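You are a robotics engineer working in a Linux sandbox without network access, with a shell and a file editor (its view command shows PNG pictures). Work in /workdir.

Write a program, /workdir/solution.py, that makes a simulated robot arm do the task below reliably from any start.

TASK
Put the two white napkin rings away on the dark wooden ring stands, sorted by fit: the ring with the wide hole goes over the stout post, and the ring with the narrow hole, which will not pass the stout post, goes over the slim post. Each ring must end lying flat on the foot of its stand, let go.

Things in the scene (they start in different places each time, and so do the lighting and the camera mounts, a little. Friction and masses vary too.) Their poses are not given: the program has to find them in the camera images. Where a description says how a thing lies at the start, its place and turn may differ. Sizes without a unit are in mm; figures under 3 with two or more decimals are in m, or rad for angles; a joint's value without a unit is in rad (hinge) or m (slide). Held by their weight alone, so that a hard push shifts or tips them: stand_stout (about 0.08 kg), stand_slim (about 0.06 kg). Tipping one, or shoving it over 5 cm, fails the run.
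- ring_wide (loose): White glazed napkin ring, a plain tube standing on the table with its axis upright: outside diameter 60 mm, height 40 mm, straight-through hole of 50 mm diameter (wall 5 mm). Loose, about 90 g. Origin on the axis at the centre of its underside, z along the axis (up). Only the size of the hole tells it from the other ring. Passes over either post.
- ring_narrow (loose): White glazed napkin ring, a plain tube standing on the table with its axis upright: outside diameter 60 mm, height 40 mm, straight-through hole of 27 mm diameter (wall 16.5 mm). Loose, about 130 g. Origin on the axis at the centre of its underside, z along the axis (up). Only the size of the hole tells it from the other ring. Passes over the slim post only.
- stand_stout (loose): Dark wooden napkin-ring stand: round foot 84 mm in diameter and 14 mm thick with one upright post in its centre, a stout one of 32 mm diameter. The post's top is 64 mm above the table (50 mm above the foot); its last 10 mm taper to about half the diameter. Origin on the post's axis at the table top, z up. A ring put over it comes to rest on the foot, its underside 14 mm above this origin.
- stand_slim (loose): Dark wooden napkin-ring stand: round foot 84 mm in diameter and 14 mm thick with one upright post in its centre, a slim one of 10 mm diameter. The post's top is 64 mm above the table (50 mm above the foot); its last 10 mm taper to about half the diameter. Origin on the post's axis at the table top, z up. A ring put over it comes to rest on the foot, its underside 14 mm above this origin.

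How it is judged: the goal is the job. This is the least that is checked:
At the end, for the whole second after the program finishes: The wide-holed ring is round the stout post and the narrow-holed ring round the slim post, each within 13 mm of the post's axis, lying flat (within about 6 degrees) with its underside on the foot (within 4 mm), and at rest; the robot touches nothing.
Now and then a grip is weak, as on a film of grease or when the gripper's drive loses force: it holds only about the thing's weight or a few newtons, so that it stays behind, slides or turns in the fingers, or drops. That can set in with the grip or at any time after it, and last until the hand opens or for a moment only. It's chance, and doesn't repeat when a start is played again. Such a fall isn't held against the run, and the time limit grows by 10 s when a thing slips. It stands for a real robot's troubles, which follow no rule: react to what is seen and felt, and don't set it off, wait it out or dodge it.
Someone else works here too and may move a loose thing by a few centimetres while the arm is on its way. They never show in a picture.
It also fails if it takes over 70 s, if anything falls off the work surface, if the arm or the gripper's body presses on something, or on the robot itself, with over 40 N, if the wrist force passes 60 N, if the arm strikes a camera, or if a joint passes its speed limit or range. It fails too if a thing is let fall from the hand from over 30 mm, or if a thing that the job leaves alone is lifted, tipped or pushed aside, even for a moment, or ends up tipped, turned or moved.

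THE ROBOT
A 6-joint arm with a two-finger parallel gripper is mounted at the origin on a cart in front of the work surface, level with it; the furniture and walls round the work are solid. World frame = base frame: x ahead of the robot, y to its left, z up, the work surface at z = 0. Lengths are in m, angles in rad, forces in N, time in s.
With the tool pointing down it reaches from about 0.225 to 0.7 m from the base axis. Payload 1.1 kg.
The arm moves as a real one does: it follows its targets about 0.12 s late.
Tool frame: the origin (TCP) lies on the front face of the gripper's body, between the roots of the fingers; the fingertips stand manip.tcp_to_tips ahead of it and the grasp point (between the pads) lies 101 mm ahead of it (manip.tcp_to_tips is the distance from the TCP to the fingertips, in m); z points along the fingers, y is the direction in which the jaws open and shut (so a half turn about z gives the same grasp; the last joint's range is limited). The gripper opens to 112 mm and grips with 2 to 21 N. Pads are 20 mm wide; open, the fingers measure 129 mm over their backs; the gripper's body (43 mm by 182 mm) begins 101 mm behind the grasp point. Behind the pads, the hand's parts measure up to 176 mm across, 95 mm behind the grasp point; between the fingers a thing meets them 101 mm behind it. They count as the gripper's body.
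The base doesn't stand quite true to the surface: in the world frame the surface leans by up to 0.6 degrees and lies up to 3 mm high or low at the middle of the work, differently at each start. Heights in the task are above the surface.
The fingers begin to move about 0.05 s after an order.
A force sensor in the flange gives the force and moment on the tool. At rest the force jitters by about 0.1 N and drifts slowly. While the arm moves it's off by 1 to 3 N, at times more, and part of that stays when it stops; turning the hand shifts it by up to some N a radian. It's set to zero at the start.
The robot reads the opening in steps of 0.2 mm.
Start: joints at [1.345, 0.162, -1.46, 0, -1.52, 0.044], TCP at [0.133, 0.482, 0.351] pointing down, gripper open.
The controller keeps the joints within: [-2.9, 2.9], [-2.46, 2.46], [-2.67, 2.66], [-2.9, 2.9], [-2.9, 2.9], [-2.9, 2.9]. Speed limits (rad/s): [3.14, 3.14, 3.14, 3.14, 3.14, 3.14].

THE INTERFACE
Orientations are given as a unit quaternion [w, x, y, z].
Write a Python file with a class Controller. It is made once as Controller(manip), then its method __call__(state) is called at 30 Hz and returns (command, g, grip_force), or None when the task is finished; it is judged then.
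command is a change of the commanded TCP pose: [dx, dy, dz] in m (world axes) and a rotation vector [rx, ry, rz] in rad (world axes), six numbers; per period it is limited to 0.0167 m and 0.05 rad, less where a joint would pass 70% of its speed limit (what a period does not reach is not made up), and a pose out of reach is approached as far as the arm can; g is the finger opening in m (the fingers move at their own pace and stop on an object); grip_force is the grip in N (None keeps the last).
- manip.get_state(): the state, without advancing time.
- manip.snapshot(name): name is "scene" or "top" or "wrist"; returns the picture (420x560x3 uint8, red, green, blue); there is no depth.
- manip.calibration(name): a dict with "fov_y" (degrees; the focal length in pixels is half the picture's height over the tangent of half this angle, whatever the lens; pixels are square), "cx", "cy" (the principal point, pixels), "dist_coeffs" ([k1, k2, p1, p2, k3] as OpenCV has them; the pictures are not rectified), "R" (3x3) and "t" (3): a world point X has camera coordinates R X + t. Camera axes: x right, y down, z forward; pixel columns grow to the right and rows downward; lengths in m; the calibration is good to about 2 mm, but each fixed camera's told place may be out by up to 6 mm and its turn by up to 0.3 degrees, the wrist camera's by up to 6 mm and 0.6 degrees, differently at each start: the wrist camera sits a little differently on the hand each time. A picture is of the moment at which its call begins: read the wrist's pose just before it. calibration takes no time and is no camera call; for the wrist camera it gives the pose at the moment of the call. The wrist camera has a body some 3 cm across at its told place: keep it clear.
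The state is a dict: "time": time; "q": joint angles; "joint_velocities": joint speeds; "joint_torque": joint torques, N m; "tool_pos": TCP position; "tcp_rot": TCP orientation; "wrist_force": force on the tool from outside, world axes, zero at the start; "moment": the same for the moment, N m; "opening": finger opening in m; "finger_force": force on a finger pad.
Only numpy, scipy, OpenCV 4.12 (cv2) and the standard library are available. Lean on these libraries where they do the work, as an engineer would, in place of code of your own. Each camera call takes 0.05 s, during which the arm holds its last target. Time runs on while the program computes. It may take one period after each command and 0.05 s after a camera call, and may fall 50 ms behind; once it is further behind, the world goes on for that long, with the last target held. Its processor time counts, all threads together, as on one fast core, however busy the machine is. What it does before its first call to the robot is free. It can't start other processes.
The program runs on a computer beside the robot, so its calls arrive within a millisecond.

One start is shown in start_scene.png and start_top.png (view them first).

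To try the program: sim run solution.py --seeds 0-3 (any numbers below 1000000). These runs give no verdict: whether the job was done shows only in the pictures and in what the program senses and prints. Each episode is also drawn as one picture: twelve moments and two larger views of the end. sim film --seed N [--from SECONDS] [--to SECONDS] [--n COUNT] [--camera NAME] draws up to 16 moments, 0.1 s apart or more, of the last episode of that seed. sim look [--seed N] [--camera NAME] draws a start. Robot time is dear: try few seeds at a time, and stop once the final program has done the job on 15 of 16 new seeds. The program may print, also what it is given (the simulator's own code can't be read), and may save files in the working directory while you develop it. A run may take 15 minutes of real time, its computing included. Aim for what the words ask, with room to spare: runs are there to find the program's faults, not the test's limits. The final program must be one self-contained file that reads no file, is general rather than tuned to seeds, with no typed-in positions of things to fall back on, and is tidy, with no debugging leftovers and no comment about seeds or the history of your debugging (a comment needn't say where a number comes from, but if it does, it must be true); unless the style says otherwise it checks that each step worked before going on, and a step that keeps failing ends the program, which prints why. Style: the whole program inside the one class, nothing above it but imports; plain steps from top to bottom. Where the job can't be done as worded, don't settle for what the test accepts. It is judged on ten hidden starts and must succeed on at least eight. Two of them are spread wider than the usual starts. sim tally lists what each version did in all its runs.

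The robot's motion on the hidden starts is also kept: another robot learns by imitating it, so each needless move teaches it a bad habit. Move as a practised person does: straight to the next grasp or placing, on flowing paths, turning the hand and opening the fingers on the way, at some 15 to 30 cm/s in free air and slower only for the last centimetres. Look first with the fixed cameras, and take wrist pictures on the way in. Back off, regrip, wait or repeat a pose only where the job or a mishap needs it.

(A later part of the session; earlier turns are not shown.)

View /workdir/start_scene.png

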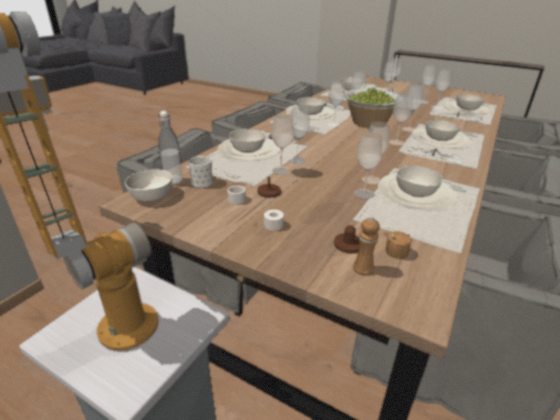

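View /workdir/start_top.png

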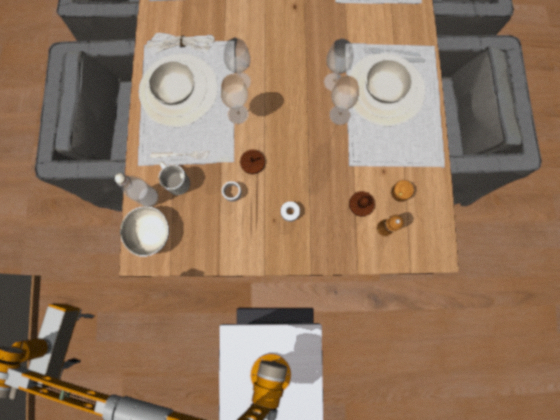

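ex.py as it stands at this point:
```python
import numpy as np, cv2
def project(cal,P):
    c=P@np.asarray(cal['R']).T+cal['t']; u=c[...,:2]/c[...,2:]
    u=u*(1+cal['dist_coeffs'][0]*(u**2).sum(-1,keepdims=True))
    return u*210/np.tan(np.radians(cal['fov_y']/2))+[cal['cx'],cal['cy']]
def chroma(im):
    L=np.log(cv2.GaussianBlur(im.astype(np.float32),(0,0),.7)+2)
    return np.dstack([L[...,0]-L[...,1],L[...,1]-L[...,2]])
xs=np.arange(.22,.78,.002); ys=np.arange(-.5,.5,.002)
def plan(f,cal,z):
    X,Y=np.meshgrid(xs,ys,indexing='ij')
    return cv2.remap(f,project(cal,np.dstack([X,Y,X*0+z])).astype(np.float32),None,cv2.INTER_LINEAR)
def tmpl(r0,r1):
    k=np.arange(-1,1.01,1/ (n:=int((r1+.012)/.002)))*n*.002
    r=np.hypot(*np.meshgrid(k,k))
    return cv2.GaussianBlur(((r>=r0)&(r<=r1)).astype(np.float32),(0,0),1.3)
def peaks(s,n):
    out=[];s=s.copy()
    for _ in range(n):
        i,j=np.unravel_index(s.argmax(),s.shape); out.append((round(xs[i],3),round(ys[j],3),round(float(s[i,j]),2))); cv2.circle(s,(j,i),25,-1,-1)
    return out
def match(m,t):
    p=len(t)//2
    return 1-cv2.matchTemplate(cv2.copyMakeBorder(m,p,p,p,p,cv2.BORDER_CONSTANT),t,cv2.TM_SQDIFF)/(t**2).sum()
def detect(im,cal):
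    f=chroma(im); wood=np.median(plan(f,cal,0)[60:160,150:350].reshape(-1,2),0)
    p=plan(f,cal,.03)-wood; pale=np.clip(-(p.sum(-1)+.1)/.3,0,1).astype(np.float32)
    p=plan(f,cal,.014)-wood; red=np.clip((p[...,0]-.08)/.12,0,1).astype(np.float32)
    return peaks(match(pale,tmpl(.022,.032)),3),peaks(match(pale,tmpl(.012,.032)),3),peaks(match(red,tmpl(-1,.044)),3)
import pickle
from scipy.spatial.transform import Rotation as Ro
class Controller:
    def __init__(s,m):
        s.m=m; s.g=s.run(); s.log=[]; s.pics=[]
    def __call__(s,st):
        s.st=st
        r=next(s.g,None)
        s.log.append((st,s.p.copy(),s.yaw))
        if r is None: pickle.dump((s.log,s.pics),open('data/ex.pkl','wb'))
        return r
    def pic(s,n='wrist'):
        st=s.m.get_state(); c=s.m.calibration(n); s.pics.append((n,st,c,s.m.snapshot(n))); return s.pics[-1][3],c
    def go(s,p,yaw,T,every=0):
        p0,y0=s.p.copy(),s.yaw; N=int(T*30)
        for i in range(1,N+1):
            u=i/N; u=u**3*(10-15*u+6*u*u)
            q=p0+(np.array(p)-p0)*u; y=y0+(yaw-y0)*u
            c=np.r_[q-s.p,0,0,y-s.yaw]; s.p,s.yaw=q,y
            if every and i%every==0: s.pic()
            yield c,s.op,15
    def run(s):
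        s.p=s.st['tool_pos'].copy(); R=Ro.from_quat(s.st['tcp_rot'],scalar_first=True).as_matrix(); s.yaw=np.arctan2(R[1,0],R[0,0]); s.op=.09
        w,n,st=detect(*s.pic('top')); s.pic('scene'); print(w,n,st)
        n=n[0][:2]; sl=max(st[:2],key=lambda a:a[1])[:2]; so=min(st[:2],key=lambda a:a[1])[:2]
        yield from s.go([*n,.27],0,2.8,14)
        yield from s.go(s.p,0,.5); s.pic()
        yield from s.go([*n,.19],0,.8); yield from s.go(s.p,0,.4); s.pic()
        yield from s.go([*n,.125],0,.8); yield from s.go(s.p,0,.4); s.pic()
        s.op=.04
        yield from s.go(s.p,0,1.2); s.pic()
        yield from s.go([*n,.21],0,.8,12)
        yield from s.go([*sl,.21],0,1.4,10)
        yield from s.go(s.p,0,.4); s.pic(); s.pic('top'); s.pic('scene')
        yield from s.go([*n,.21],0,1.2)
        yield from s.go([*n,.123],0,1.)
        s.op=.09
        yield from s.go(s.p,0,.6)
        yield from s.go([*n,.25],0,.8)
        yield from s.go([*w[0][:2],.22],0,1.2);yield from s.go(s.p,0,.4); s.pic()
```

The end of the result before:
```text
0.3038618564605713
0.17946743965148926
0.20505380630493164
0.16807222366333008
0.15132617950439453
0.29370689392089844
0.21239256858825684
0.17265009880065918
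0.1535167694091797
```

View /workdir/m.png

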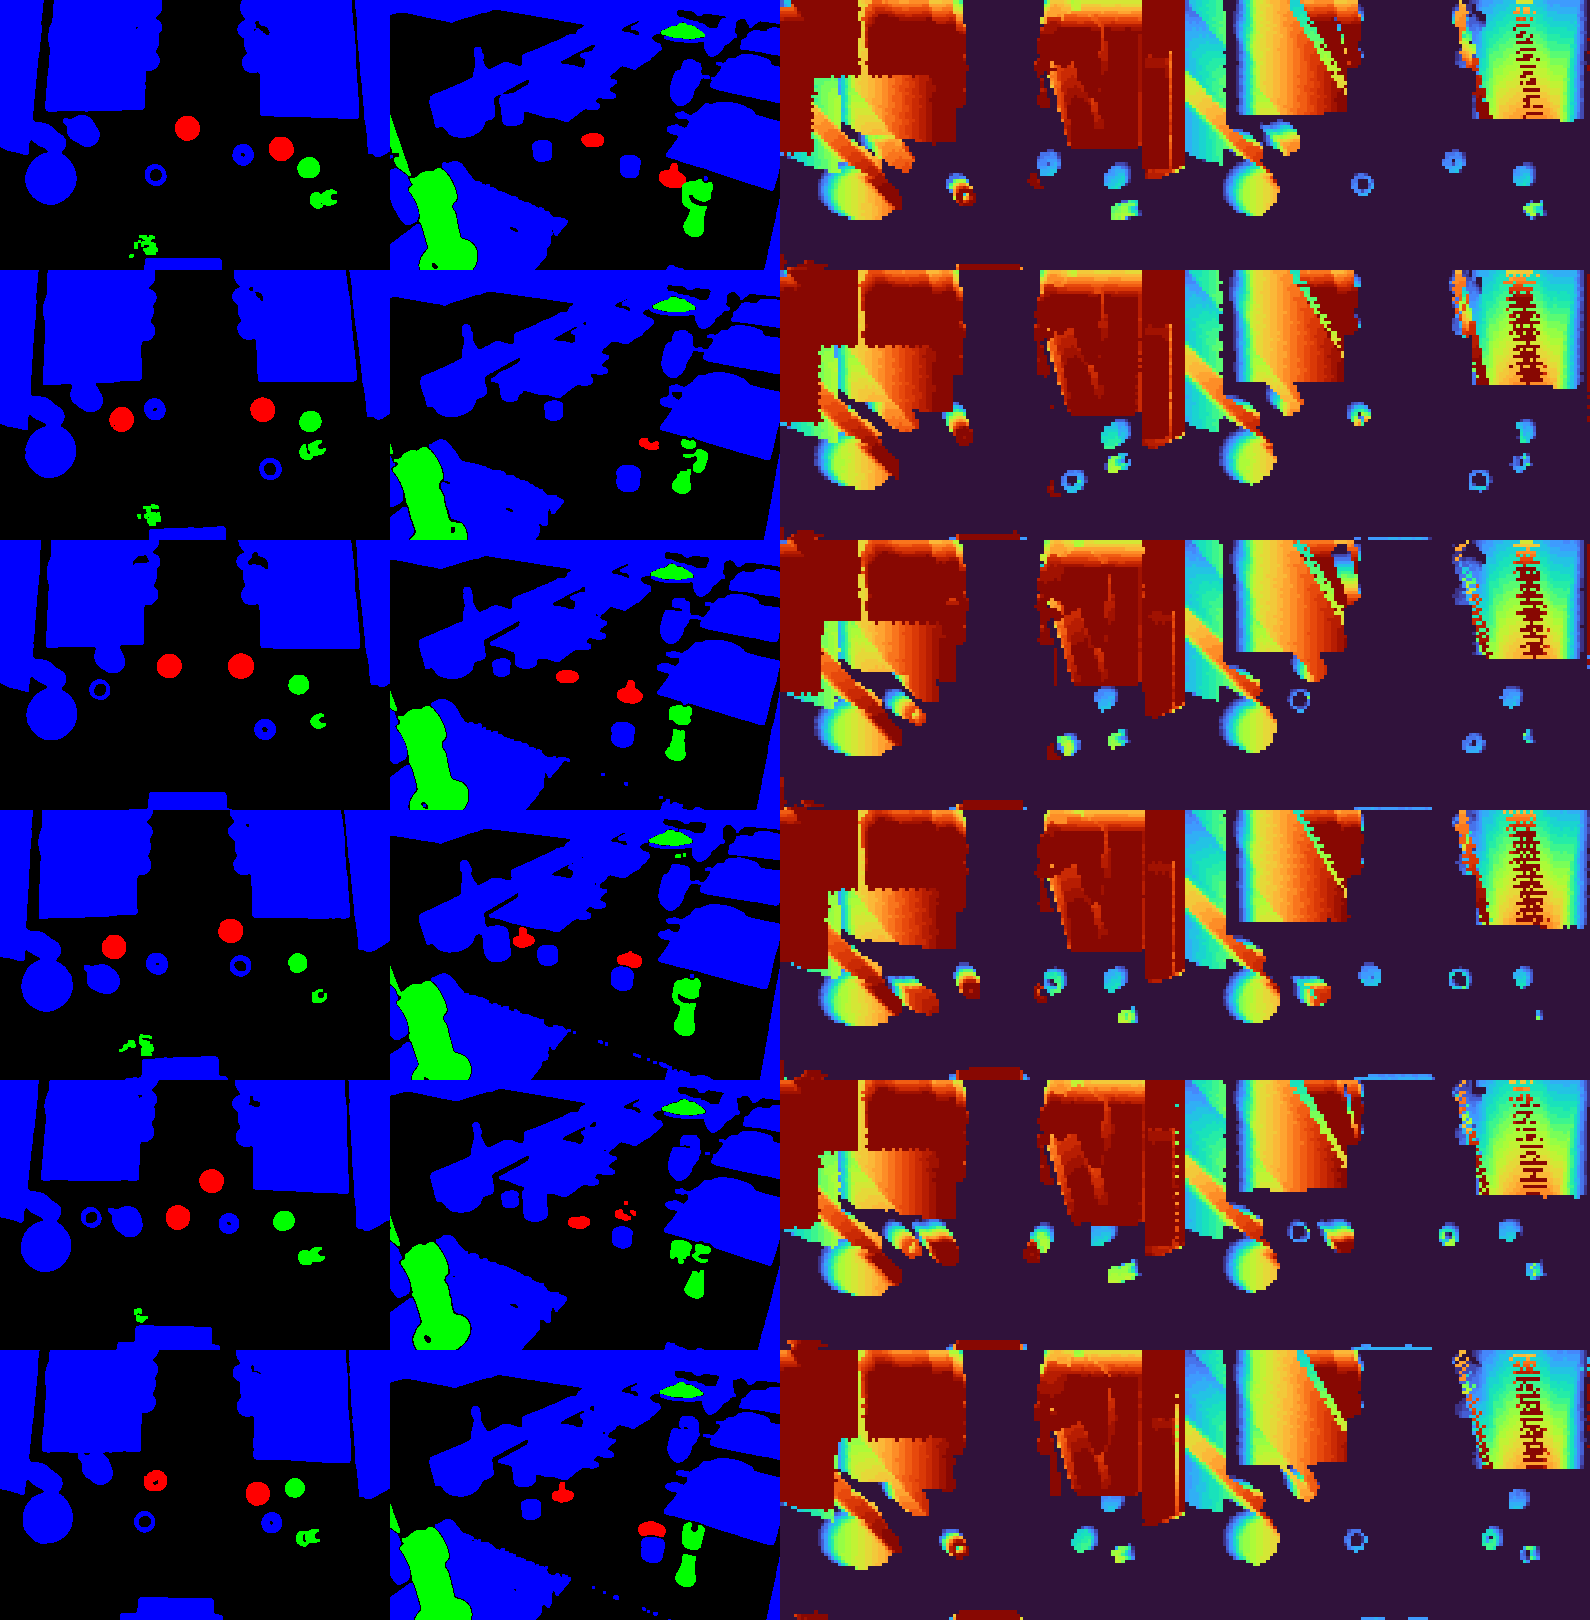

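```bash
cd /workdir; cat > solution.py <<'E'
from collections import deque

import cv2
import numpy as np
from scipy import ndimage
from scipy.optimize import least_squares
from scipy.spatial.transform import Rotation


class Controller:
    """Puts each napkin ring over the post that fits it.

    The fixed cameras find the rings, the stands and the clutter round them. The wrist camera
    corrects the aim on the way in, and sees the held ring and its stand in the same picture,
    so that its own mounting error cancels. A hand pose is [x, y, z, yaw] of the grasp point,
    fingers down; a thing's place is the middle of its underside.
    """

    # The things (m).
    STAND_FOR = {"wide ring": "stout stand", "narrow ring": "slim stand"}
    TWIN = {"wide ring": "narrow ring", "narrow ring": "wide ring",
            "stout stand": "slim stand", "slim stand": "stout stand"}
    HOLE_RADIUS = {"wide ring": 0.025, "narrow ring": 0.0135}
    POST_RADIUS = {"stout stand": 0.016, "slim stand": 0.005}
    RING_RADIUS, RING_HEIGHT = 0.030, 0.040
    FOOT_RADIUS, FOOT_HEIGHT, POST_TOP = 0.042, 0.014, 0.064
    CROCKERY_HEIGHT = 0.105

    # The hand and its motion (m, rad, s, N).
    RATE, LAG = 30, 0.14
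    TCP_TO_GRASP = 0.101
    OPEN, SHUT, GRIP = 0.088, 0.040, 14.0
    GRASP_HEIGHT = 0.022        # grasp point above the ring's underside
    TRAVEL_HEIGHT = 0.125       # clears the posts even with a ring slid to the fingertips
    GATE = 0.066                # this far above its goal the hand may still move sideways
    FAST, MEDIUM, SLOW, CREEP, TURN = 0.27, 0.16, 0.10, 0.025, 1.2
    TOUCH = 3.5
    TRIES = 4

    # The part of the table that is searched, and the space in which clutter is mapped.
    PLAN_X, PLAN_Y = np.arange(0.22, 0.80, 0.002), np.arange(-0.48, 0.48, 0.002)
    MAP_CORNER, MAP_CELL, MAP_SHAPE = np.array([0.25, -0.55, 0.015]), 0.01, (70, 110, 24)

    class Mishap(Exception):
        """A step did not work; the message says how."""

    def __init__(self, manip):
        self.manip = manip
        self.state = None
        self.places = {}
        self.held = None            # name of the ring in the hand
        self.in_hand = None         # its place from the grasp point, in axes that turn with the yaw
        self.opening = self.OPEN
        self.steps = self.job()

    def __call__(self, state):
        self.state = state
        return next(self.steps, None)

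    # ------------------------------------------------------------------ the job

    def job(self):
        self.start_motion()
        try:
            self.survey()
            for ring in self.shortest_order():
                yield from self.put_away(ring)
            print("Both rings lie on their stands.")
        except self.Mishap as mishap:
            print(f"Giving up: {mishap}.")
        yield from self.settle()

    def shortest_order(self):
        def length(order):
            stops = [self.places[name] for ring in order for name in (ring, self.STAND_FOR[ring])]
            return np.linalg.norm(np.diff([self.lead[:3], *stops], axis=0), axis=1).sum()

        rings = list(self.STAND_FOR)
        return min(rings, rings[::-1], key=length)

    def put_away(self, ring):
        for _ in range(self.TRIES):
            try:
                yield from self.pick(ring)
                yield from self.place(ring)
                return
            except self.Mishap as mishap:
                print(f"{self.state['time']:.1f} s: {mishap}.")
            yield from self.recover(ring)
            if self.is_seated(ring):
                return
        raise self.Mishap(f"the {ring} is not on its stand after {self.TRIES} tries")

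    def pick(self, ring):
        """Come down round the ring and grip it."""
        yield from self.reach(ring)
        goal = self.aim(ring, self.lead[3])
        yield from self.move(goal, self.SLOW, self.touching)
        yield from self.wait(lambda: self.touching() or self.hand()[2] < goal[2] + 0.004, 0.8)
        if self.touching():
            self.halt()
            raise self.Mishap(f"the fingers met something on the way down to the {ring}")

        self.opening = self.SHUT
        gripped = yield from self.wait(lambda: self.state["finger_force"] > self.GRIP / 2, 0.9)
        if not gripped or abs(self.state["opening"] - 2 * self.RING_RADIUS) > 0.004:
            raise self.Mishap(f"no firm grip on the {ring}")
        self.held = ring
        self.in_hand = np.array([0.0, 0.0, -self.GRASP_HEIGHT])

    def place(self, ring):
        """Carry the ring over its post, lower it until the foot bears it, let go and check."""
        stand = self.STAND_FOR[ring]
        for _ in range(self.TRIES):
            yield from self.reach(stand)
            goal = self.aim(stand, self.lead[3])
            touched = yield from self.move(goal + [0, 0, 0.008, 0], self.SLOW, self.touching)
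            if not touched:
                touched = yield from self.move(goal - [0, 0, 0.006, 0], self.CREEP, self.touching)
            if not touched:
                yield from self.wait(self.touching, 0.4)
            self.halt()
            if self.hand()[2] < goal[2] + 0.03:
                break
            print(f"{self.state['time']:.1f} s: the {ring} caught on top of the post.")
        else:
            raise self.Mishap(f"the {ring} will not go over the post")

        yield from self.let_go()
        yield from self.rise(self.TRAVEL_HEIGHT)
        if ring not in self.look() or not self.is_seated(ring):
            raise self.Mishap(f"the {ring} is not seen lying on its stand")

    def reach(self, name):
        """Travel to a thing and start down onto it, following it if it has been moved."""
        for _ in range(self.TRIES):
            route = self.plan_route(name)
            over = route[-1]
            for pose in route:
                yield from self.move(pose, self.FAST)

            self.look()
            if self.off_aim(name, over) > 0.025:
                continue
            yield from self.move(self.aim(name, over[3], self.GATE), self.SLOW)

            seen = self.look()
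            if name not in seen or self.held and self.held not in seen:
                yield from self.search(name)
                continue
            if self.off_aim(name, over) > 0.025:
                continue
            yield from self.move(self.aim(name, over[3], self.GATE), self.MEDIUM)
            self.rest_force = np.median(self.forces)
            yield from self.move(self.aim(name, over[3], self.GATE - 0.025), self.SLOW)

            self.look()
            if self.off_aim(name, self.lead) < 0.006:
                return
            self.halt()
        raise self.Mishap(f"could not line up with the {name}")

    def aim(self, name, yaw, above=0.0):
        """The hand pose that grasps a ring, or that sets the held ring down on a stand."""
        if self.held:
            offset = [0, 0, self.FOOT_HEIGHT] - Rotation.from_euler("z", yaw).apply(self.in_hand)
        else:
            offset = [0, 0, self.GRASP_HEIGHT]
        return np.append(self.places[name] + offset + [0, 0, above], yaw)

    def off_aim(self, name, pose):
        return np.linalg.norm((self.aim(name, pose[3]) - pose)[:2])

    def is_seated(self, ring):
        gap = self.places[ring] - self.places[self.STAND_FOR[ring]]
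        return np.hypot(*gap[:2]) < 0.013 and abs(gap[2] - self.FOOT_HEIGHT) < 0.009

    def let_go(self):
        self.held, self.opening = None, self.OPEN
        if not (yield from self.wait(lambda: self.state["opening"] > 0.066, 1.0)):
            raise self.Mishap("the fingers do not open")

    def recover(self, ring):
        """Free the hand after a mishap and find out where the ring is now."""
        if self.held:
            raise self.Mishap(f"the {ring} cannot be put down on its stand")
        yield from self.let_go()
        yield from self.rise(self.TRAVEL_HEIGHT)
        yield from self.settle()
        if ring not in self.look(radius=0.12):
            yield from self.search(ring)

    def search(self, name):
        """Find a thing that is not where it was: from higher up, else with the top camera."""
        yield from self.rise(self.home[2])
        yield from self.settle()
        if name in self.look(radius=0.2):
            return
        yield from self.move(self.home, self.FAST)
        yield from self.settle()
        self.survey()

    # ------------------------------------------------------------------ motion

    def start_motion(self):
        """The hand follows a running mean of a leading pose, which rounds every corner."""
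        self.home = self.hand()
        self.lead, self.sent = self.home.copy(), self.home.copy()
        self.window = np.hanning(15)[1:-1] / np.hanning(15).sum()
        self.trail = deque([self.lead] * len(self.window), maxlen=len(self.window))
        self.orders = deque([(self.state["time"], *self.sent[:3])], maxlen=10)
        self.droop = np.zeros(4)
        self.forces = deque([0.0], maxlen=9)
        self.rest_force = 0.0

    def hand(self):
        """The measured hand pose, its yaw counted within half a turn of the arm's direction."""
        axes = Rotation.from_quat(self.state["tcp_rot"], scalar_first=True).as_matrix()
        base = self.state["q"][0]
        yaw = base + (np.arctan2(axes[1, 0], axes[0, 0]) - base + np.pi) % (2 * np.pi) - np.pi
        return np.append(self.state["tool_pos"] - [0, 0, self.TCP_TO_GRASP], yaw)

    def tick(self):
        """Send one period's command, learn the arm's steady error, and watch the grip."""
        self.trail.append(self.lead)
        pose = self.window @ np.array(self.trail) - self.droop
        step, self.sent = pose - self.sent, pose
        self.orders.append((self.state["time"], *pose[:3]))
        yield np.array([*step[:3], 0, 0, step[3]]), self.opening, self.GRIP

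        self.forces.append(self.state["wrist_force"][2])
        times, *track = np.array(self.orders).T
        due = np.array([np.interp(self.state["time"] - self.LAG, times, axis) for axis in track])
        calm = np.exp(-(np.ptp(track, axis=1) / 0.015) ** 2)
        self.droop[:3] += 0.15 * calm * (self.hand()[:3] - due - self.droop[:3])
        if self.held and self.state["opening"] < 0.05:
            ring, self.held = self.held, None
            self.places[ring] = np.append(self.hand()[:2], 0.0)
            self.lead = self.trail[len(self.trail) // 2]
            self.trail.extend([self.lead] * (len(self.trail) // 2))
            raise self.Mishap(f"the {ring} slipped out of the fingers")

    def move(self, goal, speed, stop=lambda: False):
        """Lead the hand straight to a pose; returns whether `stop` cut the move short."""
        gap = goal - self.lead
        seconds = max(np.linalg.norm(gap[:3]) / speed, abs(gap[3]) / self.TURN)
        poses = np.linspace(self.lead, goal, max(1, round(seconds * self.RATE)) + 1)
        for self.lead in poses[1:]:
            yield from self.tick()
            if stop():
                return True
        return False

    def rise(self, height):
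        yield from self.move(self.lead + [0, 0, max(0, height - self.lead[2]), 0], self.FAST)

    def wait(self, done, seconds):
        """Let the motion run out until `done` holds; returns whether it did in time."""
        for _ in range(round(seconds * self.RATE)):
            if done():
                return True
            yield from self.tick()
        return done()

    def settle(self):
        yield from self.wait(lambda: np.abs(self.hand() - self.lead)[:3].max() < 0.003, 0.8)

    def halt(self):
        """Drop what is left of the motion and stay where the hand is."""
        self.lead = np.append(self.hand()[:3], self.sent[3])
        self.trail.extend([self.lead] * len(self.trail))

    def touching(self):
        return self.state["wrist_force"][2] - self.rest_force > self.TOUCH

    # ------------------------------------------------------------------ keeping clear

    def plan_route(self, name):
        """Poses up, across and to above a thing: the shortest way and turn that keep clear."""
        start, place = self.lead, self.places[name]
        bearing = np.arctan2(place[1], place[0])
        yaws = start[3] + np.radians(np.arange(-180, 181, 15))
        yaws = yaws[np.abs(yaws - bearing) < 2.3]
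        goals = np.array([self.aim(name, yaw) for yaw in yaws])
        way = place[:2] - start[:2]
        aside = np.array([-way[1], way[0], 0, 0]) / max(np.linalg.norm(way), 0.15)

        def at(poses, height):
            return poses * [1, 1, 0, 1] + [0, 0, height, 0]

        descent = np.stack([goals + [0, 0, up, 0] for up in (0, 0.02, 0.045, 0.07)], axis=1)
        fixed_cost = 0.06 * np.abs(yaws - start[3]) + self.crowding(descent, name)
        options = []
        for extra, bend in (0, 0), (0.03, 0), (0.08, 0), (0, 0.06), (0, -0.06), (0.03, 0.1), (0.03, -0.1):
            height = self.TRAVEL_HEIGHT + extra
            over = at(goals, height)
            up = np.broadcast_to(at(start, max(height, start[2])), over.shape)
            via = (up + over) / 2 + bend * aside
            across = np.concatenate([np.linspace(up, via, 5, endpoint=False, axis=1),
                                     np.linspace(via, over, 6, axis=1)], axis=1)
            length = np.linalg.norm(np.diff(across[..., :3], axis=1), axis=2).sum(axis=1) + 2 * extra
            cost = fixed_cost + length + self.crowding(across, name)
            best = cost.argmin()
            options.append((cost[best], [up[best], via[best], over[best]]))
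        return min(options, key=lambda option: option[0])[1]

    def crowding(self, paths, target):
        """For each path of hand poses, how near it comes to things, as metres of detour."""
        jaw = self.OPEN / 2
        balls = [(0, side * (jaw + out), up, radius) for side in (-1, 1) for out, up, radius in
                 ((0.002, -0.003, 0.009), (0.005, 0.03, 0.012), (0.012, 0.06, 0.015), (0.018, 0.09, 0.015))]
        balls += [(0, y, 0.12, 0.025) for y in np.linspace(-0.072, 0.072, 5)]        # gripper body
        balls += [(0.069, 0.007, 0.16, 0.025), (0, 0, 0.2, 0.05)]                    # camera, wrist
        if self.held:
            balls += [(x, y, -0.01, 0.015) for x in (-0.013, 0.013) for y in (-0.013, 0.013)]
        ahead, across, up, radius = np.array(balls).T
        x, y, z, yaw = np.moveaxis(paths[..., None], -2, 0)
        points = np.stack([x + np.cos(yaw) * ahead - np.sin(yaw) * across,
                           y + np.sin(yaw) * ahead + np.cos(yaw) * across, z + up])
        cells = (points - self.MAP_CORNER[:, None, None, None]) / self.MAP_CELL
        sure, maybe = (ndimage.map_coordinates(field, cells, order=1, cval=1.0) for field in self.clutter)
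        for name, place in self.places.items():
            if name not in (target, self.held):
                out = np.hypot(points[0] - place[0], points[1] - place[1])
                for width, height in self.cylinders(name):
                    beside, above = np.maximum(out - width, 0), np.maximum(points[2] - place[2] - height, 0)
                    sure = np.minimum(sure, np.hypot(beside, above))
        intrusion = np.maximum(radius + 0.025 - np.array([sure, maybe]), 0) ** 2
        return (400 * intrusion[0] + 15 * intrusion[1]).sum(axis=(1, 2))

    def cylinders(self, name):
        """A thing's shape as upright cylinders (radius, height) standing on its place."""
        if name in self.HOLE_RADIUS:
            return [(self.RING_RADIUS, self.RING_HEIGHT)]
        return [(self.FOOT_RADIUS, self.FOOT_HEIGHT), (self.POST_RADIUS[name], self.POST_TOP)]

    # ------------------------------------------------------------------ pictures

    def picture(self, camera, blur):
        """A picture's calibration, and its log red/green and green/blue, which shadows leave alone."""
        calibration = self.manip.calibration(camera)
        image = self.manip.snapshot(camera)
        focal = image.shape[0] / 2 / np.tan(np.radians(calibration["fov_y"]) / 2)
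        view = {"R": np.asarray(calibration["R"]), "t": np.asarray(calibration["t"]),
                "K": np.array([[focal, 0, calibration["cx"]], [0, focal, calibration["cy"]], [0, 0, 1]]),
                "lens": np.asarray(calibration["dist_coeffs"], float)}
        logs = cv2.log(cv2.GaussianBlur(image.astype(np.float32), (0, 0), blur) + 2)
        view["colour"] = cv2.transform(logs, np.array([[1, -1, 0], [0, 1, -1]], np.float32))
        return view

    @staticmethod
    def project(view, points):
        """Pixels of world points (radial distortion only; far faster than cv2.projectPoints)."""
        seen = points @ view["R"].T + view["t"]
        flat = seen[..., :2] / seen[..., 2:]
        squared = flat[..., :1] ** 2 + flat[..., 1:] ** 2
        k1, k2, _, _, k3 = view["lens"]
        flat *= 1 + squared * (k1 + squared * (k2 + squared * k3))
        return (flat * view["K"][0, 0] + view["K"][:2, 2]).astype(np.float32)

    def silhouette(self, view, name, place, zoom=1):
        """A thing's outline drawn as an image of the view, `zoom` times the size."""
        image = np.zeros(np.multiply(view["colour"].shape[:2], zoom), np.uint8)
        angles = np.linspace(0, 2 * np.pi, 24)
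        for radius, height in self.cylinders(name):
            rims = [(radius * np.cos(a), radius * np.sin(a), z) for a in angles for z in (0, height)]
            outline = cv2.convexHull(self.project(view, place + np.array(rims)))
            cv2.fillConvexPoly(image, np.round(outline * zoom).astype(np.int32), 255)
        return image

    # ------------------------------------------------------------------ the fixed cameras

    def survey(self):
        """Find the rings and the stands, tell them apart, and map the clutter."""
        top, scene = self.picture("top", 0.7), self.picture("scene", 0.7)
        for view in top, scene:
            wood = np.median(self.from_above(view, view["colour"], 0.0)[60:200:3, 140:340:3], axis=(0, 1))
            red, yellow = cv2.split(view["colour"] / wood)
            view["pale"] = np.clip((0.85 - (red + yellow) / 2) / 0.5, 0, 1)
            view["red"] = np.clip((red - 1.25) / 0.5, 0, 1)
            view["orange"] = (yellow > 1.3) & (yellow > red)

        pale = self.from_above(top, top["pale"], 0.03)
        narrow, wide = (self.match_disc(pale, hole, 0.032) for hole in (0.012, 0.022))
        (a, a_score), (b, b_score) = self.two_best(np.maximum(narrow, wide))
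        if min(a_score, b_score) < 0.45:
            raise self.Mishap("two upright rings are not to be seen")
        a, b = sorted((a, b), key=lambda cell: wide[cell] - narrow[cell])
        self.places["narrow ring"], self.places["wide ring"] = self.plan_place(a), self.plan_place(b)

        red = self.match_disc(self.from_above(top, top["red"], self.FOOT_HEIGHT), -1, 0.044)
        red_aslant = cv2.dilate(cv2.blur(self.from_above(scene, scene["red"], 0.01), (15, 15)), np.ones((15, 15)))
        (a, a_score), (b, b_score) = self.two_best(red + 0.3 * red_aslant)
        if min(a_score, b_score) < 0.45:
            raise self.Mishap("two stands are not to be seen")
        stands = sorted(map(self.plan_place, (a, b)), key=lambda place: self.stoutness(scene, place))
        self.places["slim stand"], self.places["stout stand"] = stands

        self.map_clutter(top, scene)

    def from_above(self, view, image, height):
        """The image as a plan of the level plane at a height."""
        grid = np.dstack(np.broadcast_arrays(self.PLAN_X[:, None], self.PLAN_Y, height))
        return cv2.remap(image, self.project(view, grid), None, cv2.INTER_LINEAR)

    def plan_place(self, cell):
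        return np.array([self.PLAN_X[cell[0]], self.PLAN_Y[cell[1]], 0.0])

    def match_disc(self, plan, inner, outer):
        """How well a holed disc on a bare ground fits each cell of a plan (1 is perfect)."""
        cell = self.PLAN_X[1] - self.PLAN_X[0]
        half = round((outer + 0.01) / cell)
        radius = cell * np.hypot(*np.mgrid[-half:half + 1, -half:half + 1])
        disc = cv2.GaussianBlur(((radius >= inner) & (radius <= outer)).astype(np.float32), (0, 0), 1.3)
        return 1 - cv2.matchTemplate(np.pad(plan, half), disc, cv2.TM_SQDIFF) / (disc ** 2).sum()

    @staticmethod
    def two_best(score):
        score, found = score.copy(), []
        for _ in range(2):
            _, best, _, (column, row) = cv2.minMaxLoc(score)
            found.append(((row, column), best))
            cv2.circle(score, (column, row), 26, -1.0, cv2.FILLED)
        return found

    def stoutness(self, scene, place):
        """How much better the stout stand's outline fits the slanting view than the slim one's."""
        u, v = np.round(self.project(scene, place + [0, 0, 0.025])).astype(int)
        seen = scene["red"][v - 30:v + 30, u - 32:u + 32]
        fit = {}
        for name in self.POST_RADIUS:
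            drawn = self.silhouette(scene, name, place, 3)[3 * (v - 22):3 * (v + 22), 3 * (u - 24):3 * (u + 24)]
            drawn = cv2.resize(drawn.astype(np.float32), (48, 44), interpolation=cv2.INTER_AREA)
            fit[name] = cv2.matchTemplate(seen, cv2.GaussianBlur(drawn, (0, 0), 1), cv2.TM_CCOEFF_NORMED).max()
        return fit["stout stand"] - fit["slim stand"]

    def map_clutter(self, top, scene):
        """Distances to the space that neither camera sees as bare wood.

        Pale things merge with the mats and chairs behind them, so above the height of
        crockery their space is only suspect, and is kept in a map of its own.
        """
        cells = np.moveaxis(np.indices(self.MAP_SHAPE, np.float32), 0, -1)
        points = self.MAP_CORNER + self.MAP_CELL * cells
        known = np.max([self.silhouette(top, name, place) for name, place in self.places.items()], axis=0)
        unknown = cv2.dilate(known, np.ones((5, 5))) == 0
        covered = []
        for view, keep, slack in (top, unknown, 2), (scene, True, 7):
            masks = np.dstack([(view["pale"] > 0.45) & keep, view["orange"] & keep]).astype(np.uint8)
            masks = cv2.morphologyEx(masks, cv2.MORPH_OPEN, np.ones((3, 3)))
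            masks = cv2.morphologyEx(masks, cv2.MORPH_CLOSE, np.ones((5, 5)))
            pixels = self.project(view, points).reshape(self.MAP_SHAPE[0], -1, 2)
            masks = cv2.remap(cv2.dilate(masks, np.ones((slack, slack))), pixels, None, cv2.INTER_NEAREST)
            covered.append(masks.reshape(*self.MAP_SHAPE, 2) > 0)
        pale = np.logical_and.accumulate(covered[0][..., 0] & covered[1].any(axis=-1), axis=2)
        orange = covered[0][..., 1] & covered[1][..., 1]
        low = points[..., 2] < self.CROCKERY_HEIGHT
        self.clutter = [ndimage.distance_transform_edt(~space, self.MAP_CELL)
                        for space in (orange | pale & low, pale & ~low)]

    # ------------------------------------------------------------------ the wrist camera

    def look(self, radius=0.07):
        """Measure the things in the wrist camera's view; returns the names of those seen."""
        self.state = self.manip.get_state()
        hand = self.hand()
        view = self.picture("wrist", 1.2)
        red, yellow = cv2.split(view["colour"])
        tint = red + yellow
        sample = np.s_[::8, ::8]
        woody = tint[sample] > 0.25
        if not woody.any():
            return set()
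        pale = tint < 0.5 * np.median(tint[sample][woody])
        dark = red > 1.5 * np.median(red[sample][woody])
        ring_edges, stand_edges = self.edges(view, pale), self.edges(view, dark, hidden_by=pale)

        seen = set()
        turn = Rotation.from_euler("z", hand[3])
        for name, place in self.places.items():
            if name == self.held:
                found = self.fit(view, ring_edges, name, hand[:3] + turn.apply(self.in_hand), 0.025)
            elif np.hypot(*(place - hand[:3])[:2]) < radius + 0.08:
                found = self.fit(view, ring_edges if name in self.HOLE_RADIUS else stand_edges, name, place, radius)
            else:
                continue
            if found is not None:
                seen.add(name)
                self.places[name] = found
                if name == self.held:
                    self.in_hand = turn.inv().apply(found - hand[:3])
        return seen

    @staticmethod
    def edges(view, mask, hidden_by=None):
        """Rays through a mask's outline, scaled to fall by 1, and their level inward normals."""
        mask = cv2.medianBlur(mask.astype(np.uint8), 5)
        contours = cv2.findContours(mask, cv2.RETR_LIST, cv2.CHAIN_APPROX_NONE)[0]
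        contours = [contour[:, 0].astype(float) for contour in contours if len(contour) > 40]
        if not contours:
            return np.empty((0, 3)), np.empty((0, 2))
        pixels = np.concatenate([contour[::3] for contour in contours])
        along = np.concatenate([(np.roll(c, -4, axis=0) - np.roll(c, 4, axis=0))[::3] for c in contours])
        along /= np.maximum(np.linalg.norm(along, axis=1, keepdims=True), 1e-6)
        outward = along[:, ::-1] * [-1, 1]
        keep = ((pixels > 5) & (pixels < np.array(mask.shape[::-1]) - 6)).all(axis=1)
        if hidden_by is not None:
            u, v = np.round(pixels + 5 * outward)[keep].astype(int).T
            keep[keep] = ~hidden_by[v, u]
        if not keep.any():
            return np.empty((0, 3)), np.empty((0, 2))

        def rays(points):
            flat = cv2.undistortPoints(points[keep, None], view["K"], view["lens"])[:, 0]
            directions = np.column_stack([flat, np.ones(len(flat))]) @ view["R"]
            return directions / -directions[:, 2:]

        on_edge = rays(pixels + 0.5 * outward)
        tangent = (rays(pixels + 0.5 * outward + along) - on_edge)[:, :2]
        tangent /= np.maximum(np.linalg.norm(tangent, axis=1, keepdims=True), 1e-9)
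        return on_edge, tangent[:, ::-1] * [-1, 1]

    def fit(self, view, edges, name, guess, radius):
        """The place near a guess at which a ring's or a foot's outline lies on the edges, or None."""
        rays, inward = edges
        eye = -view["R"].T @ view["t"]
        width, height = self.cylinders(name)[0]

        def crossings(slopes, z):
            return eye[:2] + slopes * (eye[2] - z), eye[:2] + slopes * (eye[2] - z - height)

        # Each edge point votes for the axis that it implies.
        low, high = crossings(rays[:, :2], guess[2])
        on_top_rim = ((high - low) * inward).sum(axis=1, keepdims=True) > 0
        votes = np.where(on_top_rim, high, low) + width * inward
        valid = np.linalg.norm(votes - guess[:2], axis=1) < radius
        if name != self.held:
            valid &= np.linalg.norm(votes - self.places[self.TWIN[name]][:2], axis=1) > 1.4 * width
        if valid.sum() < 15:
            return None
        support = np.linalg.norm(votes[valid, None] - votes[valid], axis=2) < 0.004
        axis = votes[valid][support[support.sum(axis=1).argmax()]].mean(axis=0)
        slopes = rays[np.linalg.norm(votes - axis, axis=1) < 0.012, :2]

        # A ray on the outline passes the axis at just the thing's radius.
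        def misses(place):
            low, high = crossings(slopes, place[2])
            run = high - low
            share = np.clip(((place[:2] - low) * run).sum(axis=1) / (run ** 2).sum(axis=1), 0, 1)
            return np.linalg.norm(low + share[:, None] * run - place[:2], axis=1) - width

        place = least_squares(lambda p: np.append(misses(p), 0.1 * (p[2] - guess[2])), [*axis, guess[2]],
                              loss="cauchy", f_scale=0.0005, x_scale=0.001, xtol=1e-4, max_nfev=15).x
        outline_points = 2 * np.pi * width * view["K"][0, 0] / (eye[2] - place[2]) / 3
        coverage = (np.abs(misses(place)) < 0.0008).sum() / outline_points
        self.note(name, place, coverage)
        return place if coverage > 0.22 else None

    def note(self, *a):
        pass
E
cat > dbg_tail.py <<'E'

import pickle, time as _t
_Base = Controller
class _M:
    def __init__(s, m, c): s.m, s.c, s.tcp_to_tips = m, c, m.tcp_to_tips
    def get_state(s): return s.m.get_state()
    def calibration(s, n): return s.m.calibration(n)
    def snapshot(s, n):
        st = s.m.get_state(); cal = s.m.calibration(n); im = s.m.snapshot(n)
        c = s.c
        c.pics.append(dict(n=n, st=st, cal=cal, im=im, places={k: v.copy() for k, v in c.places.items()}, held=c.held, in_hand=c.in_hand))
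        return im
class Controller(_Base):
    def __init__(s, m):
        s.pics, s.log, s.txt = [], [], []
        super().__init__(_M(m, s))
    def say(s, t): s.txt.append('%.2f %s' % (s.state['time'], t))
    def note(s, name, p, cov, *a): s.say('   %s %s cov %.2f %s' % (name, np.round(p*1000, 1), cov, a))
    def look(s, *a, **k):
        t = _t.process_time(); r = super().look(*a, **k)
        s.pics[-1]['after'] = {k: s.places[k].copy() for k in r}
        s.say('look %d hand %s in_hand %s cpu %.0f' % (len(s.pics)-1, np.round(s.hand()*1000, 1), None if s.held is None else np.round(s.in_hand*1000, 1), 1000*(_t.process_time()-t))); return r
    def plan_route(s, n):
        t = _t.process_time(); r = super().plan_route(n)
        s.say('route %s %s cpu %.0f' % (n, np.round(r, 3).tolist(), 1000*(_t.process_time()-t))); return r
    def halt(s):
        s.say('halt %s F %.1f' % (np.round(s.hand()*1000, 1), s.state['wrist_force'][2]-s.rest_force)); super().halt()
    def __call__(s, st):
        r = super().__call__(st)
        s.log.append((st, s.sent.copy(), s.droop.copy(), s.held))
        if r is None:
            pickle.dump((s.log, s.pics, s.txt), open('data/run_%d.pkl' % (_t.time()*1000), 'wb'))
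        return r
E
cat > go.sh <<'E'
cat solution.py dbg_tail.py $EXTRA > dbg.py
for s in "$@"; do sim run dbg.py --seeds $s | grep -v '^1 run'; mv data/run_*.pkl data/r$s.pkl; done
E
cat > off.py <<'E'
import pickle,numpy as np,cv2,time,sys
from solution import Controller
np.set_printoptions(precision=3,suppress=True,linewidth=200)
class M:
    def __init__(s,d): s.d=d
    def calibration(s,n): return s.d[n][1]
    def snapshot(s,n): return s.d[n][0]
    def get_state(s): return s.d['st']
if __name__=='__main__':
  out=[]
  for sd in (0,11,13,14,15,20,23,25,29):
    d=pickle.load(open(f'data/s{sd}.pkl','rb')); c=Controller(M(d)); c.state=d['st']; c.start_motion()
    so=c.stoutness; L=[]; c.stoutness=lambda *a:(L.append(so(*a)),L[-1])[1]
    t=time.process_time(); c.survey(); print(sd,'cpu',round(time.process_time()-t,2),np.array(L),c.places)
    H=((c.clutter[0]==0)*np.arange(24)).max(-1)
    im=cv2.resize(cv2.applyColorMap((H[::-1,::-1]*10).astype(np.uint8),cv2.COLORMAP_TURBO),None,fx=5,fy=5,interpolation=0)
    px=lambda p:(int((.545-p[1])*500),int((.945-p[0])*500))
    for n,p in c.places.items(): cv2.circle(im,px(p),int(500*c.cylinders(n)[0][0]),(255,255,255),1)
    for r in c.shortest_order():
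      for n in (r,c.STAND_FOR[r]):
        t=time.process_time(); R=c.plan_route(n); print('  ',n,np.array(R).ravel(),round(time.process_time()-t,3))
        cv2.polylines(im,[np.array([px(p) for p in R])],False,(0,255,255)); g=R[-1]; u=np.array([-np.sin(g[3]),np.cos(g[3])])
        cv2.line(im,px(g[:2]+u*.091),px(g[:2]-u*.091),(255,255,255),2); cv2.circle(im,px(g[:2]+np.array([u[1],-u[0]])*.069),7,(255,0,255),1)
        c.lead=c.aim(n,g[3]); c.held=r if n==r else None; c.in_hand=np.array([0,0,-.022])
      c.places[r]=c.places[n]+[0,0,.014]
    cv2.putText(im,str(sd),(250,30),0,1,(255,255,255)); out.append(im)
  cv2.imwrite('m.png',np.vstack([np.hstack(out[i:i+3]) for i in (0,3,6)]))
  log,pics=pickle.load(open('data/ex.pkl','rb'))
  d=pickle.load(open(f'data/s0.pkl','rb')); c=Controller(M(d)); c.state=d['st']; c.survey(); c.note=lambda *a:print('   ',a[0],a[1]*1000,a[2:])
  for n,st,cal,im in pics:
    if n!='wrist' or st['time']<2: continue
    c.held='narrow ring' if 7<st['time']<12 else None
    if c.in_hand is None: c.in_hand=np.array([0,0,-.022])
    c.manip=M({'wrist':(im,cal),'st':st}); t=time.process_time(); c.look(); print(st['time'],c.hand(),c.in_hand*1000,time.process_time()-t)
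E
python3 off.py
```

View /workdir/m.png

```text
0 cpu 0.92 [-0.083 -0.061] {'narrow ring': array([ 0.57 , -0.148,  0.   ]), 'wide ring': array([0.496, 0.128, 0.   ]), 'slim stand': array([ 0.706, -0.046,  0.   ]), 'stout stand': array([0.614, 0.106, 0.   ])}
   wide ring [0.132 0.481 0.247 1.301 0.314 0.304 0.186 1.301 0.496 0.128 0.125 1.301] 0.011
   stout stand [0.496 0.128 0.125 1.301 0.555 0.117 0.125 1.17  0.614 0.106 0.125 1.039] 0.013
   narrow ring [ 0.614  0.106  0.125  1.039  0.592 -0.021  0.125  1.039  0.57  -0.148  0.125  1.039] 0.011
   slim stand [ 0.57  -0.148  0.125  1.039  0.638 -0.097  0.125  1.039  0.706 -0.046  0.125  1.039] 0.012
11 cpu 0.51 [-0.085 -0.042] {'narrow ring': array([ 0.516, -0.2  ,  0.   ]), 'wide ring': array([0.448, 0.07 , 0.   ]), 'slim stand': array([ 0.602, -0.026,  0.   ]), 'stout stand': array([ 0.538, -0.324,  0.   ])}
   wide ring [0.134 0.483 0.248 1.299 0.291 0.276 0.187 1.299 0.448 0.07  0.125 1.299] 0.011
   stout stand [ 0.448  0.07   0.125  1.299  0.493 -0.127  0.125  1.299  0.538 -0.324  0.125  1.299] 0.012
   narrow ring [ 0.538 -0.324  0.125  1.299  0.527 -0.262  0.125  1.299  0.516 -0.2    0.125  1.299] 0.01
   slim stand [ 0.516 -0.2    0.125  1.299  0.559 -0.113  0.125  1.299  0.602 -0.026  0.125  1.299] 0.011
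13 cpu 0.28 [-0.002 -0.045] {'narrow ring': array([0.402, 0.204, 0.   ]), 'wide ring': array([0.494, 0.012, 0.   ]), 'slim stand': array([0.718, 0.048, 0.   ]), 'stout stand': array([ 0.642, -0.038,  0.   ])}
   narrow ring [0.132 0.483 0.248 1.303 0.267 0.344 0.187 1.303 0.402 0.204 0.125 1.303] 0.011
   slim stand [0.402 0.204 0.125 1.303 0.56  0.126 0.125 1.172 0.718 0.048 0.125 1.042] 0.012
   wide ring [0.718 0.048 0.125 1.042 0.606 0.03  0.125 1.042 0.494 0.012 0.125 1.042] 0.011
   stout stand [ 0.494  0.012  0.125  1.042  0.568 -0.013  0.125  1.042  0.642 -0.038  0.125  1.042] 0.012
14 cpu 0.27 [-0.075 -0.041] {'narrow ring': array([0.568, 0.078, 0.   ]), 'wide ring': array([ 0.372, -0.274,  0.   ]), 'slim stand': array([ 0.562, -0.264,  0.   ]), 'stout stand': array([0.542, 0.186, 0.   ])}
   narrow ring [0.134 0.482 0.25  1.299 0.351 0.28  0.187 1.299 0.568 0.078 0.125 1.299] 0.012
   slim stand [ 0.568  0.078  0.125  1.299  0.565 -0.093  0.125  1.168  0.562 -0.264  0.125  1.037] 0.011
   wide ring [ 0.562 -0.264  0.125  1.037  0.467 -0.269  0.125  1.037  0.372 -0.274  0.125  1.037] 0.009
   stout stand [ 0.372 -0.274  0.125  1.037  0.457 -0.044  0.125  1.299  0.542  0.186  0.125  1.561] 0.012
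15 cpu 0.28 [-0.009 -0.092] {'narrow ring': array([ 0.392, -0.258,  0.   ]), 'wide ring': array([0.52 , 0.254, 0.   ]), 'slim stand': array([0.598, 0.036, 0.   ]), 'stout stand': array([ 0.594, -0.192,  0.   ])}
   wide ring [0.133 0.482 0.25  1.301 0.296 0.316 0.187 1.693 0.52  0.254 0.125 2.086] 0.013
   stout stand [ 0.52   0.254  0.125  2.086  0.498  0.021  0.125  1.955  0.594 -0.192  0.125  1.824] 0.011
   narrow ring [ 0.594 -0.192  0.125  1.824  0.493 -0.225  0.125  1.693  0.392 -0.258  0.125  1.562] 0.01
   slim stand [ 0.392 -0.258  0.125  1.562  0.495 -0.111  0.125  1.562  0.598  0.036  0.125  1.562] 0.013
20 cpu 0.3 [-0.081 -0.012] {'narrow ring': array([0.506, 0.046, 0.   ]), 'wide ring': array([ 0.494, -0.218,  0.   ]), 'slim stand': array([ 0.612, -0.192,  0.   ]), 'stout stand': array([0.564, 0.186, 0.   ])}
   narrow ring [0.134 0.48  0.247 1.298 0.274 0.224 0.186 1.298 0.506 0.046 0.125 1.298] 0.009
   slim stand [ 0.506  0.046  0.125  1.298  0.559 -0.073  0.125  1.298  0.612 -0.192  0.125  1.298] 0.009
   wide ring [ 0.612 -0.192  0.125  1.298  0.553 -0.205  0.125  1.298  0.494 -0.218  0.125  1.298] 0.008
   stout stand [ 0.494 -0.218  0.125  1.298  0.529 -0.016  0.125  0.906  0.564  0.186  0.125  0.513] 0.011
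23 cpu 0.26 [-0.082 -0.033] {'narrow ring': array([ 0.536, -0.184,  0.   ]), 'wide ring': array([0.544, 0.258, 0.   ]), 'slim stand': array([ 0.554, -0.02 ,  0.   ]), 'stout stand': array([ 0.68 , -0.128,  0.   ])}
   wide ring [0.134 0.481 0.25  1.299 0.31  0.317 0.187 1.299 0.544 0.258 0.125 1.299] 0.011
   stout stand [ 0.544  0.258  0.205  1.299  0.612  0.065  0.205  1.299  0.68  -0.128  0.205  1.299] 0.01
   narrow ring [ 0.68  -0.128  0.125  1.299  0.608 -0.156  0.125  1.299  0.536 -0.184  0.125  1.299] 0.017
   slim stand [ 0.536 -0.184  0.125  1.299  0.545 -0.102  0.125  1.299  0.554 -0.02   0.125  1.299] 0.011
25 cpu 0.26 [-0.075 -0.027] {'narrow ring': array([ 0.438, -0.312,  0.   ]), 'wide ring': array([0.432, 0.088, 0.   ]), 'slim stand': array([ 0.534, -0.27 ,  0.   ]), 'stout stand': array([0.568, 0.062, 0.   ])}
   wide ring [0.131 0.481 0.247 1.304 0.282 0.285 0.186 1.304 0.432 0.088 0.125 1.304] 0.013
   stout stand [0.432 0.088 0.125 1.304 0.5   0.075 0.125 1.304 0.568 0.062 0.125 1.304] 0.012
   narrow ring [ 0.568  0.062  0.125  1.304  0.503 -0.125  0.125  1.304  0.438 -0.312  0.125  1.304] 0.009
   slim stand [ 0.438 -0.312  0.125  1.304  0.486 -0.291  0.125  1.304  0.534 -0.27   0.125  1.304] 0.01
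29 cpu 0.19 [-0.032 -0.081] {'narrow ring': array([ 0.462, -0.31 ,  0.   ]), 'wide ring': array([0.49, 0.25, 0.  ]), 'slim stand': array([0.564, 0.124, 0.   ]), 'stout stand': array([ 0.536, -0.154,  0.   ])}
   wide ring [0.133 0.481 0.25  1.3   0.279 0.315 0.187 1.169 0.49  0.25  0.125 1.039] 0.013
   stout stand [ 0.49   0.25   0.125  1.039  0.513  0.048  0.125  1.039  0.536 -0.154  0.125  1.039] 0.012
   narrow ring [ 0.536 -0.154  0.125  1.039  0.499 -0.232  0.125  1.3    0.462 -0.31   0.125  1.562] 0.011
   slim stand [ 0.462 -0.31   0.125  1.562  0.513 -0.093  0.125  1.562  0.564  0.124  0.125  1.562] 0.012
    wide ring [487.839 126.024   3.49 ] (np.float64(1.0673396003666604),)
2.0833 [0.438 0.043 0.195 0.383] [  0.   0. -22.] 0.0213135960000006
    narrow ring [ 564.047 -149.318    0.097] (np.float64(1.0262577155213928),)
2.6 [ 0.534 -0.098  0.178  0.088] [  0.   0. -22.] 0.016451921000000702
    narrow ring [ 563.308 -148.99     0.625] (np.float64(0.9956490068519841),)
3.1167 [ 0.567 -0.145  0.173 -0.003] [  0.   0. -22.] 0.017076732999999678
    narrow ring [ 563.31  -149.078    0.594] (np.float64(0.9950776175348606),)
3.7 [ 0.569 -0.142  0.172  0.002] [  0.   0. -22.] 0.01786205700000032
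    narrow ring [ 563.364 -149.601    0.645] (np.float64(1.0207668358751134),)
4.95 [ 0.569 -0.144  0.093 -0.   ] [  0.   0. -22.] 0.017854005000000228
    narrow ring [ 563.317 -150.041    0.816] (np.float64(1.0457552824431255),)
6.2 [ 0.569 -0.144  0.028 -0.   ] [  0.   0. -22.] 0.018484395000000653
    narrow ring [ 563.287 -147.385    0.793] (np.float64(0.7845196371503206),)
7.45 [ 0.569 -0.144  0.028 -0.   ] [ -5.791  -3.129 -26.73 ] 0.01987235200000015
    narrow ring [ 556.454 -145.266   10.489] (np.float64(0.7938439425040579),)
7.8667 [ 0.565 -0.143  0.038  0.003] [ -8.319  -2.632 -27.193] 0.0196874600000001
    narrow ring [ 563.453 -146.498   79.62 ] (np.float64(0.805010768799895),)
8.3167 [ 0.569 -0.143  0.107  0.002] [ -5.835  -3.054 -26.945] 0.019306144000000636
    narrow ring [ 562.321 -144.742   85.   ] (np.float64(0.8108409120516034),)
8.7 [ 0.569 -0.142  0.112 -0.007] [ -6.33   -3.031 -27.036] 0.018691332999999588
    narrow ring [575.652 -79.998  86.838] (np.float64(0.8062693269435159),)
    slim stand [699.452 -44.828   0.155] (np.float64(0.49872998137402813),)
9.0833 [ 0.581 -0.077  0.114 -0.005] [ -5.654  -2.988 -27.091] 0.02308420300000069
    narrow ring [593.878  31.57   87.744] (np.float64(0.8065174051423891),)
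    wide ring [485.993 125.278   5.046] (np.float64(0.31113474311942674),)
    slim stand [700.403 -47.373  -4.243] (np.float64(0.647736180341788),)
    stout stand [604.3   106.283  -1.681] (np.float64(0.8557685066779666),)
9.4667 [0.599 0.034 0.115 0.004] [ -5.299  -2.743 -27.012] 0.032721705000000156
    narrow ring [606.146 100.231  86.076] (np.float64(0.6557097352079719),)
    wide ring [489.008 124.785   8.859] (np.float64(0.15704718768382894),)
    stout stand [604.608 104.383  -2.329] (np.float64(0.5982195378719724),)
9.85 [0.612 0.103 0.113 0.   ] [ -5.507  -2.855 -27.082] 0.02923565299999975
    narrow ring [606.784 107.735  85.117] (np.float64(0.622567293991429),)
    wide ring [524.561 167.104  13.077] (np.float64(0.1720370917925043),)
    stout stand [604.675 104.282  -1.666] (np.float64(0.5808209896493135),)
10.4 [0.613 0.111 0.112 0.001] [ -6.077  -3.004 -27.243] 0.029506408999999678
    narrow ring [559.106 136.762  85.412] (np.float64(0.06216325814313216),)
    wide ring [487.696 125.956   3.055] (np.float64(0.9961840792686364),)
    stout stand [607.373 105.096  -1.67 ] (np.float64(0.5532742138816598),)
15.75 [0.495 0.133 0.123 0.001] [ -6.077  -3.004 -27.243] 0.02699616700000007
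```

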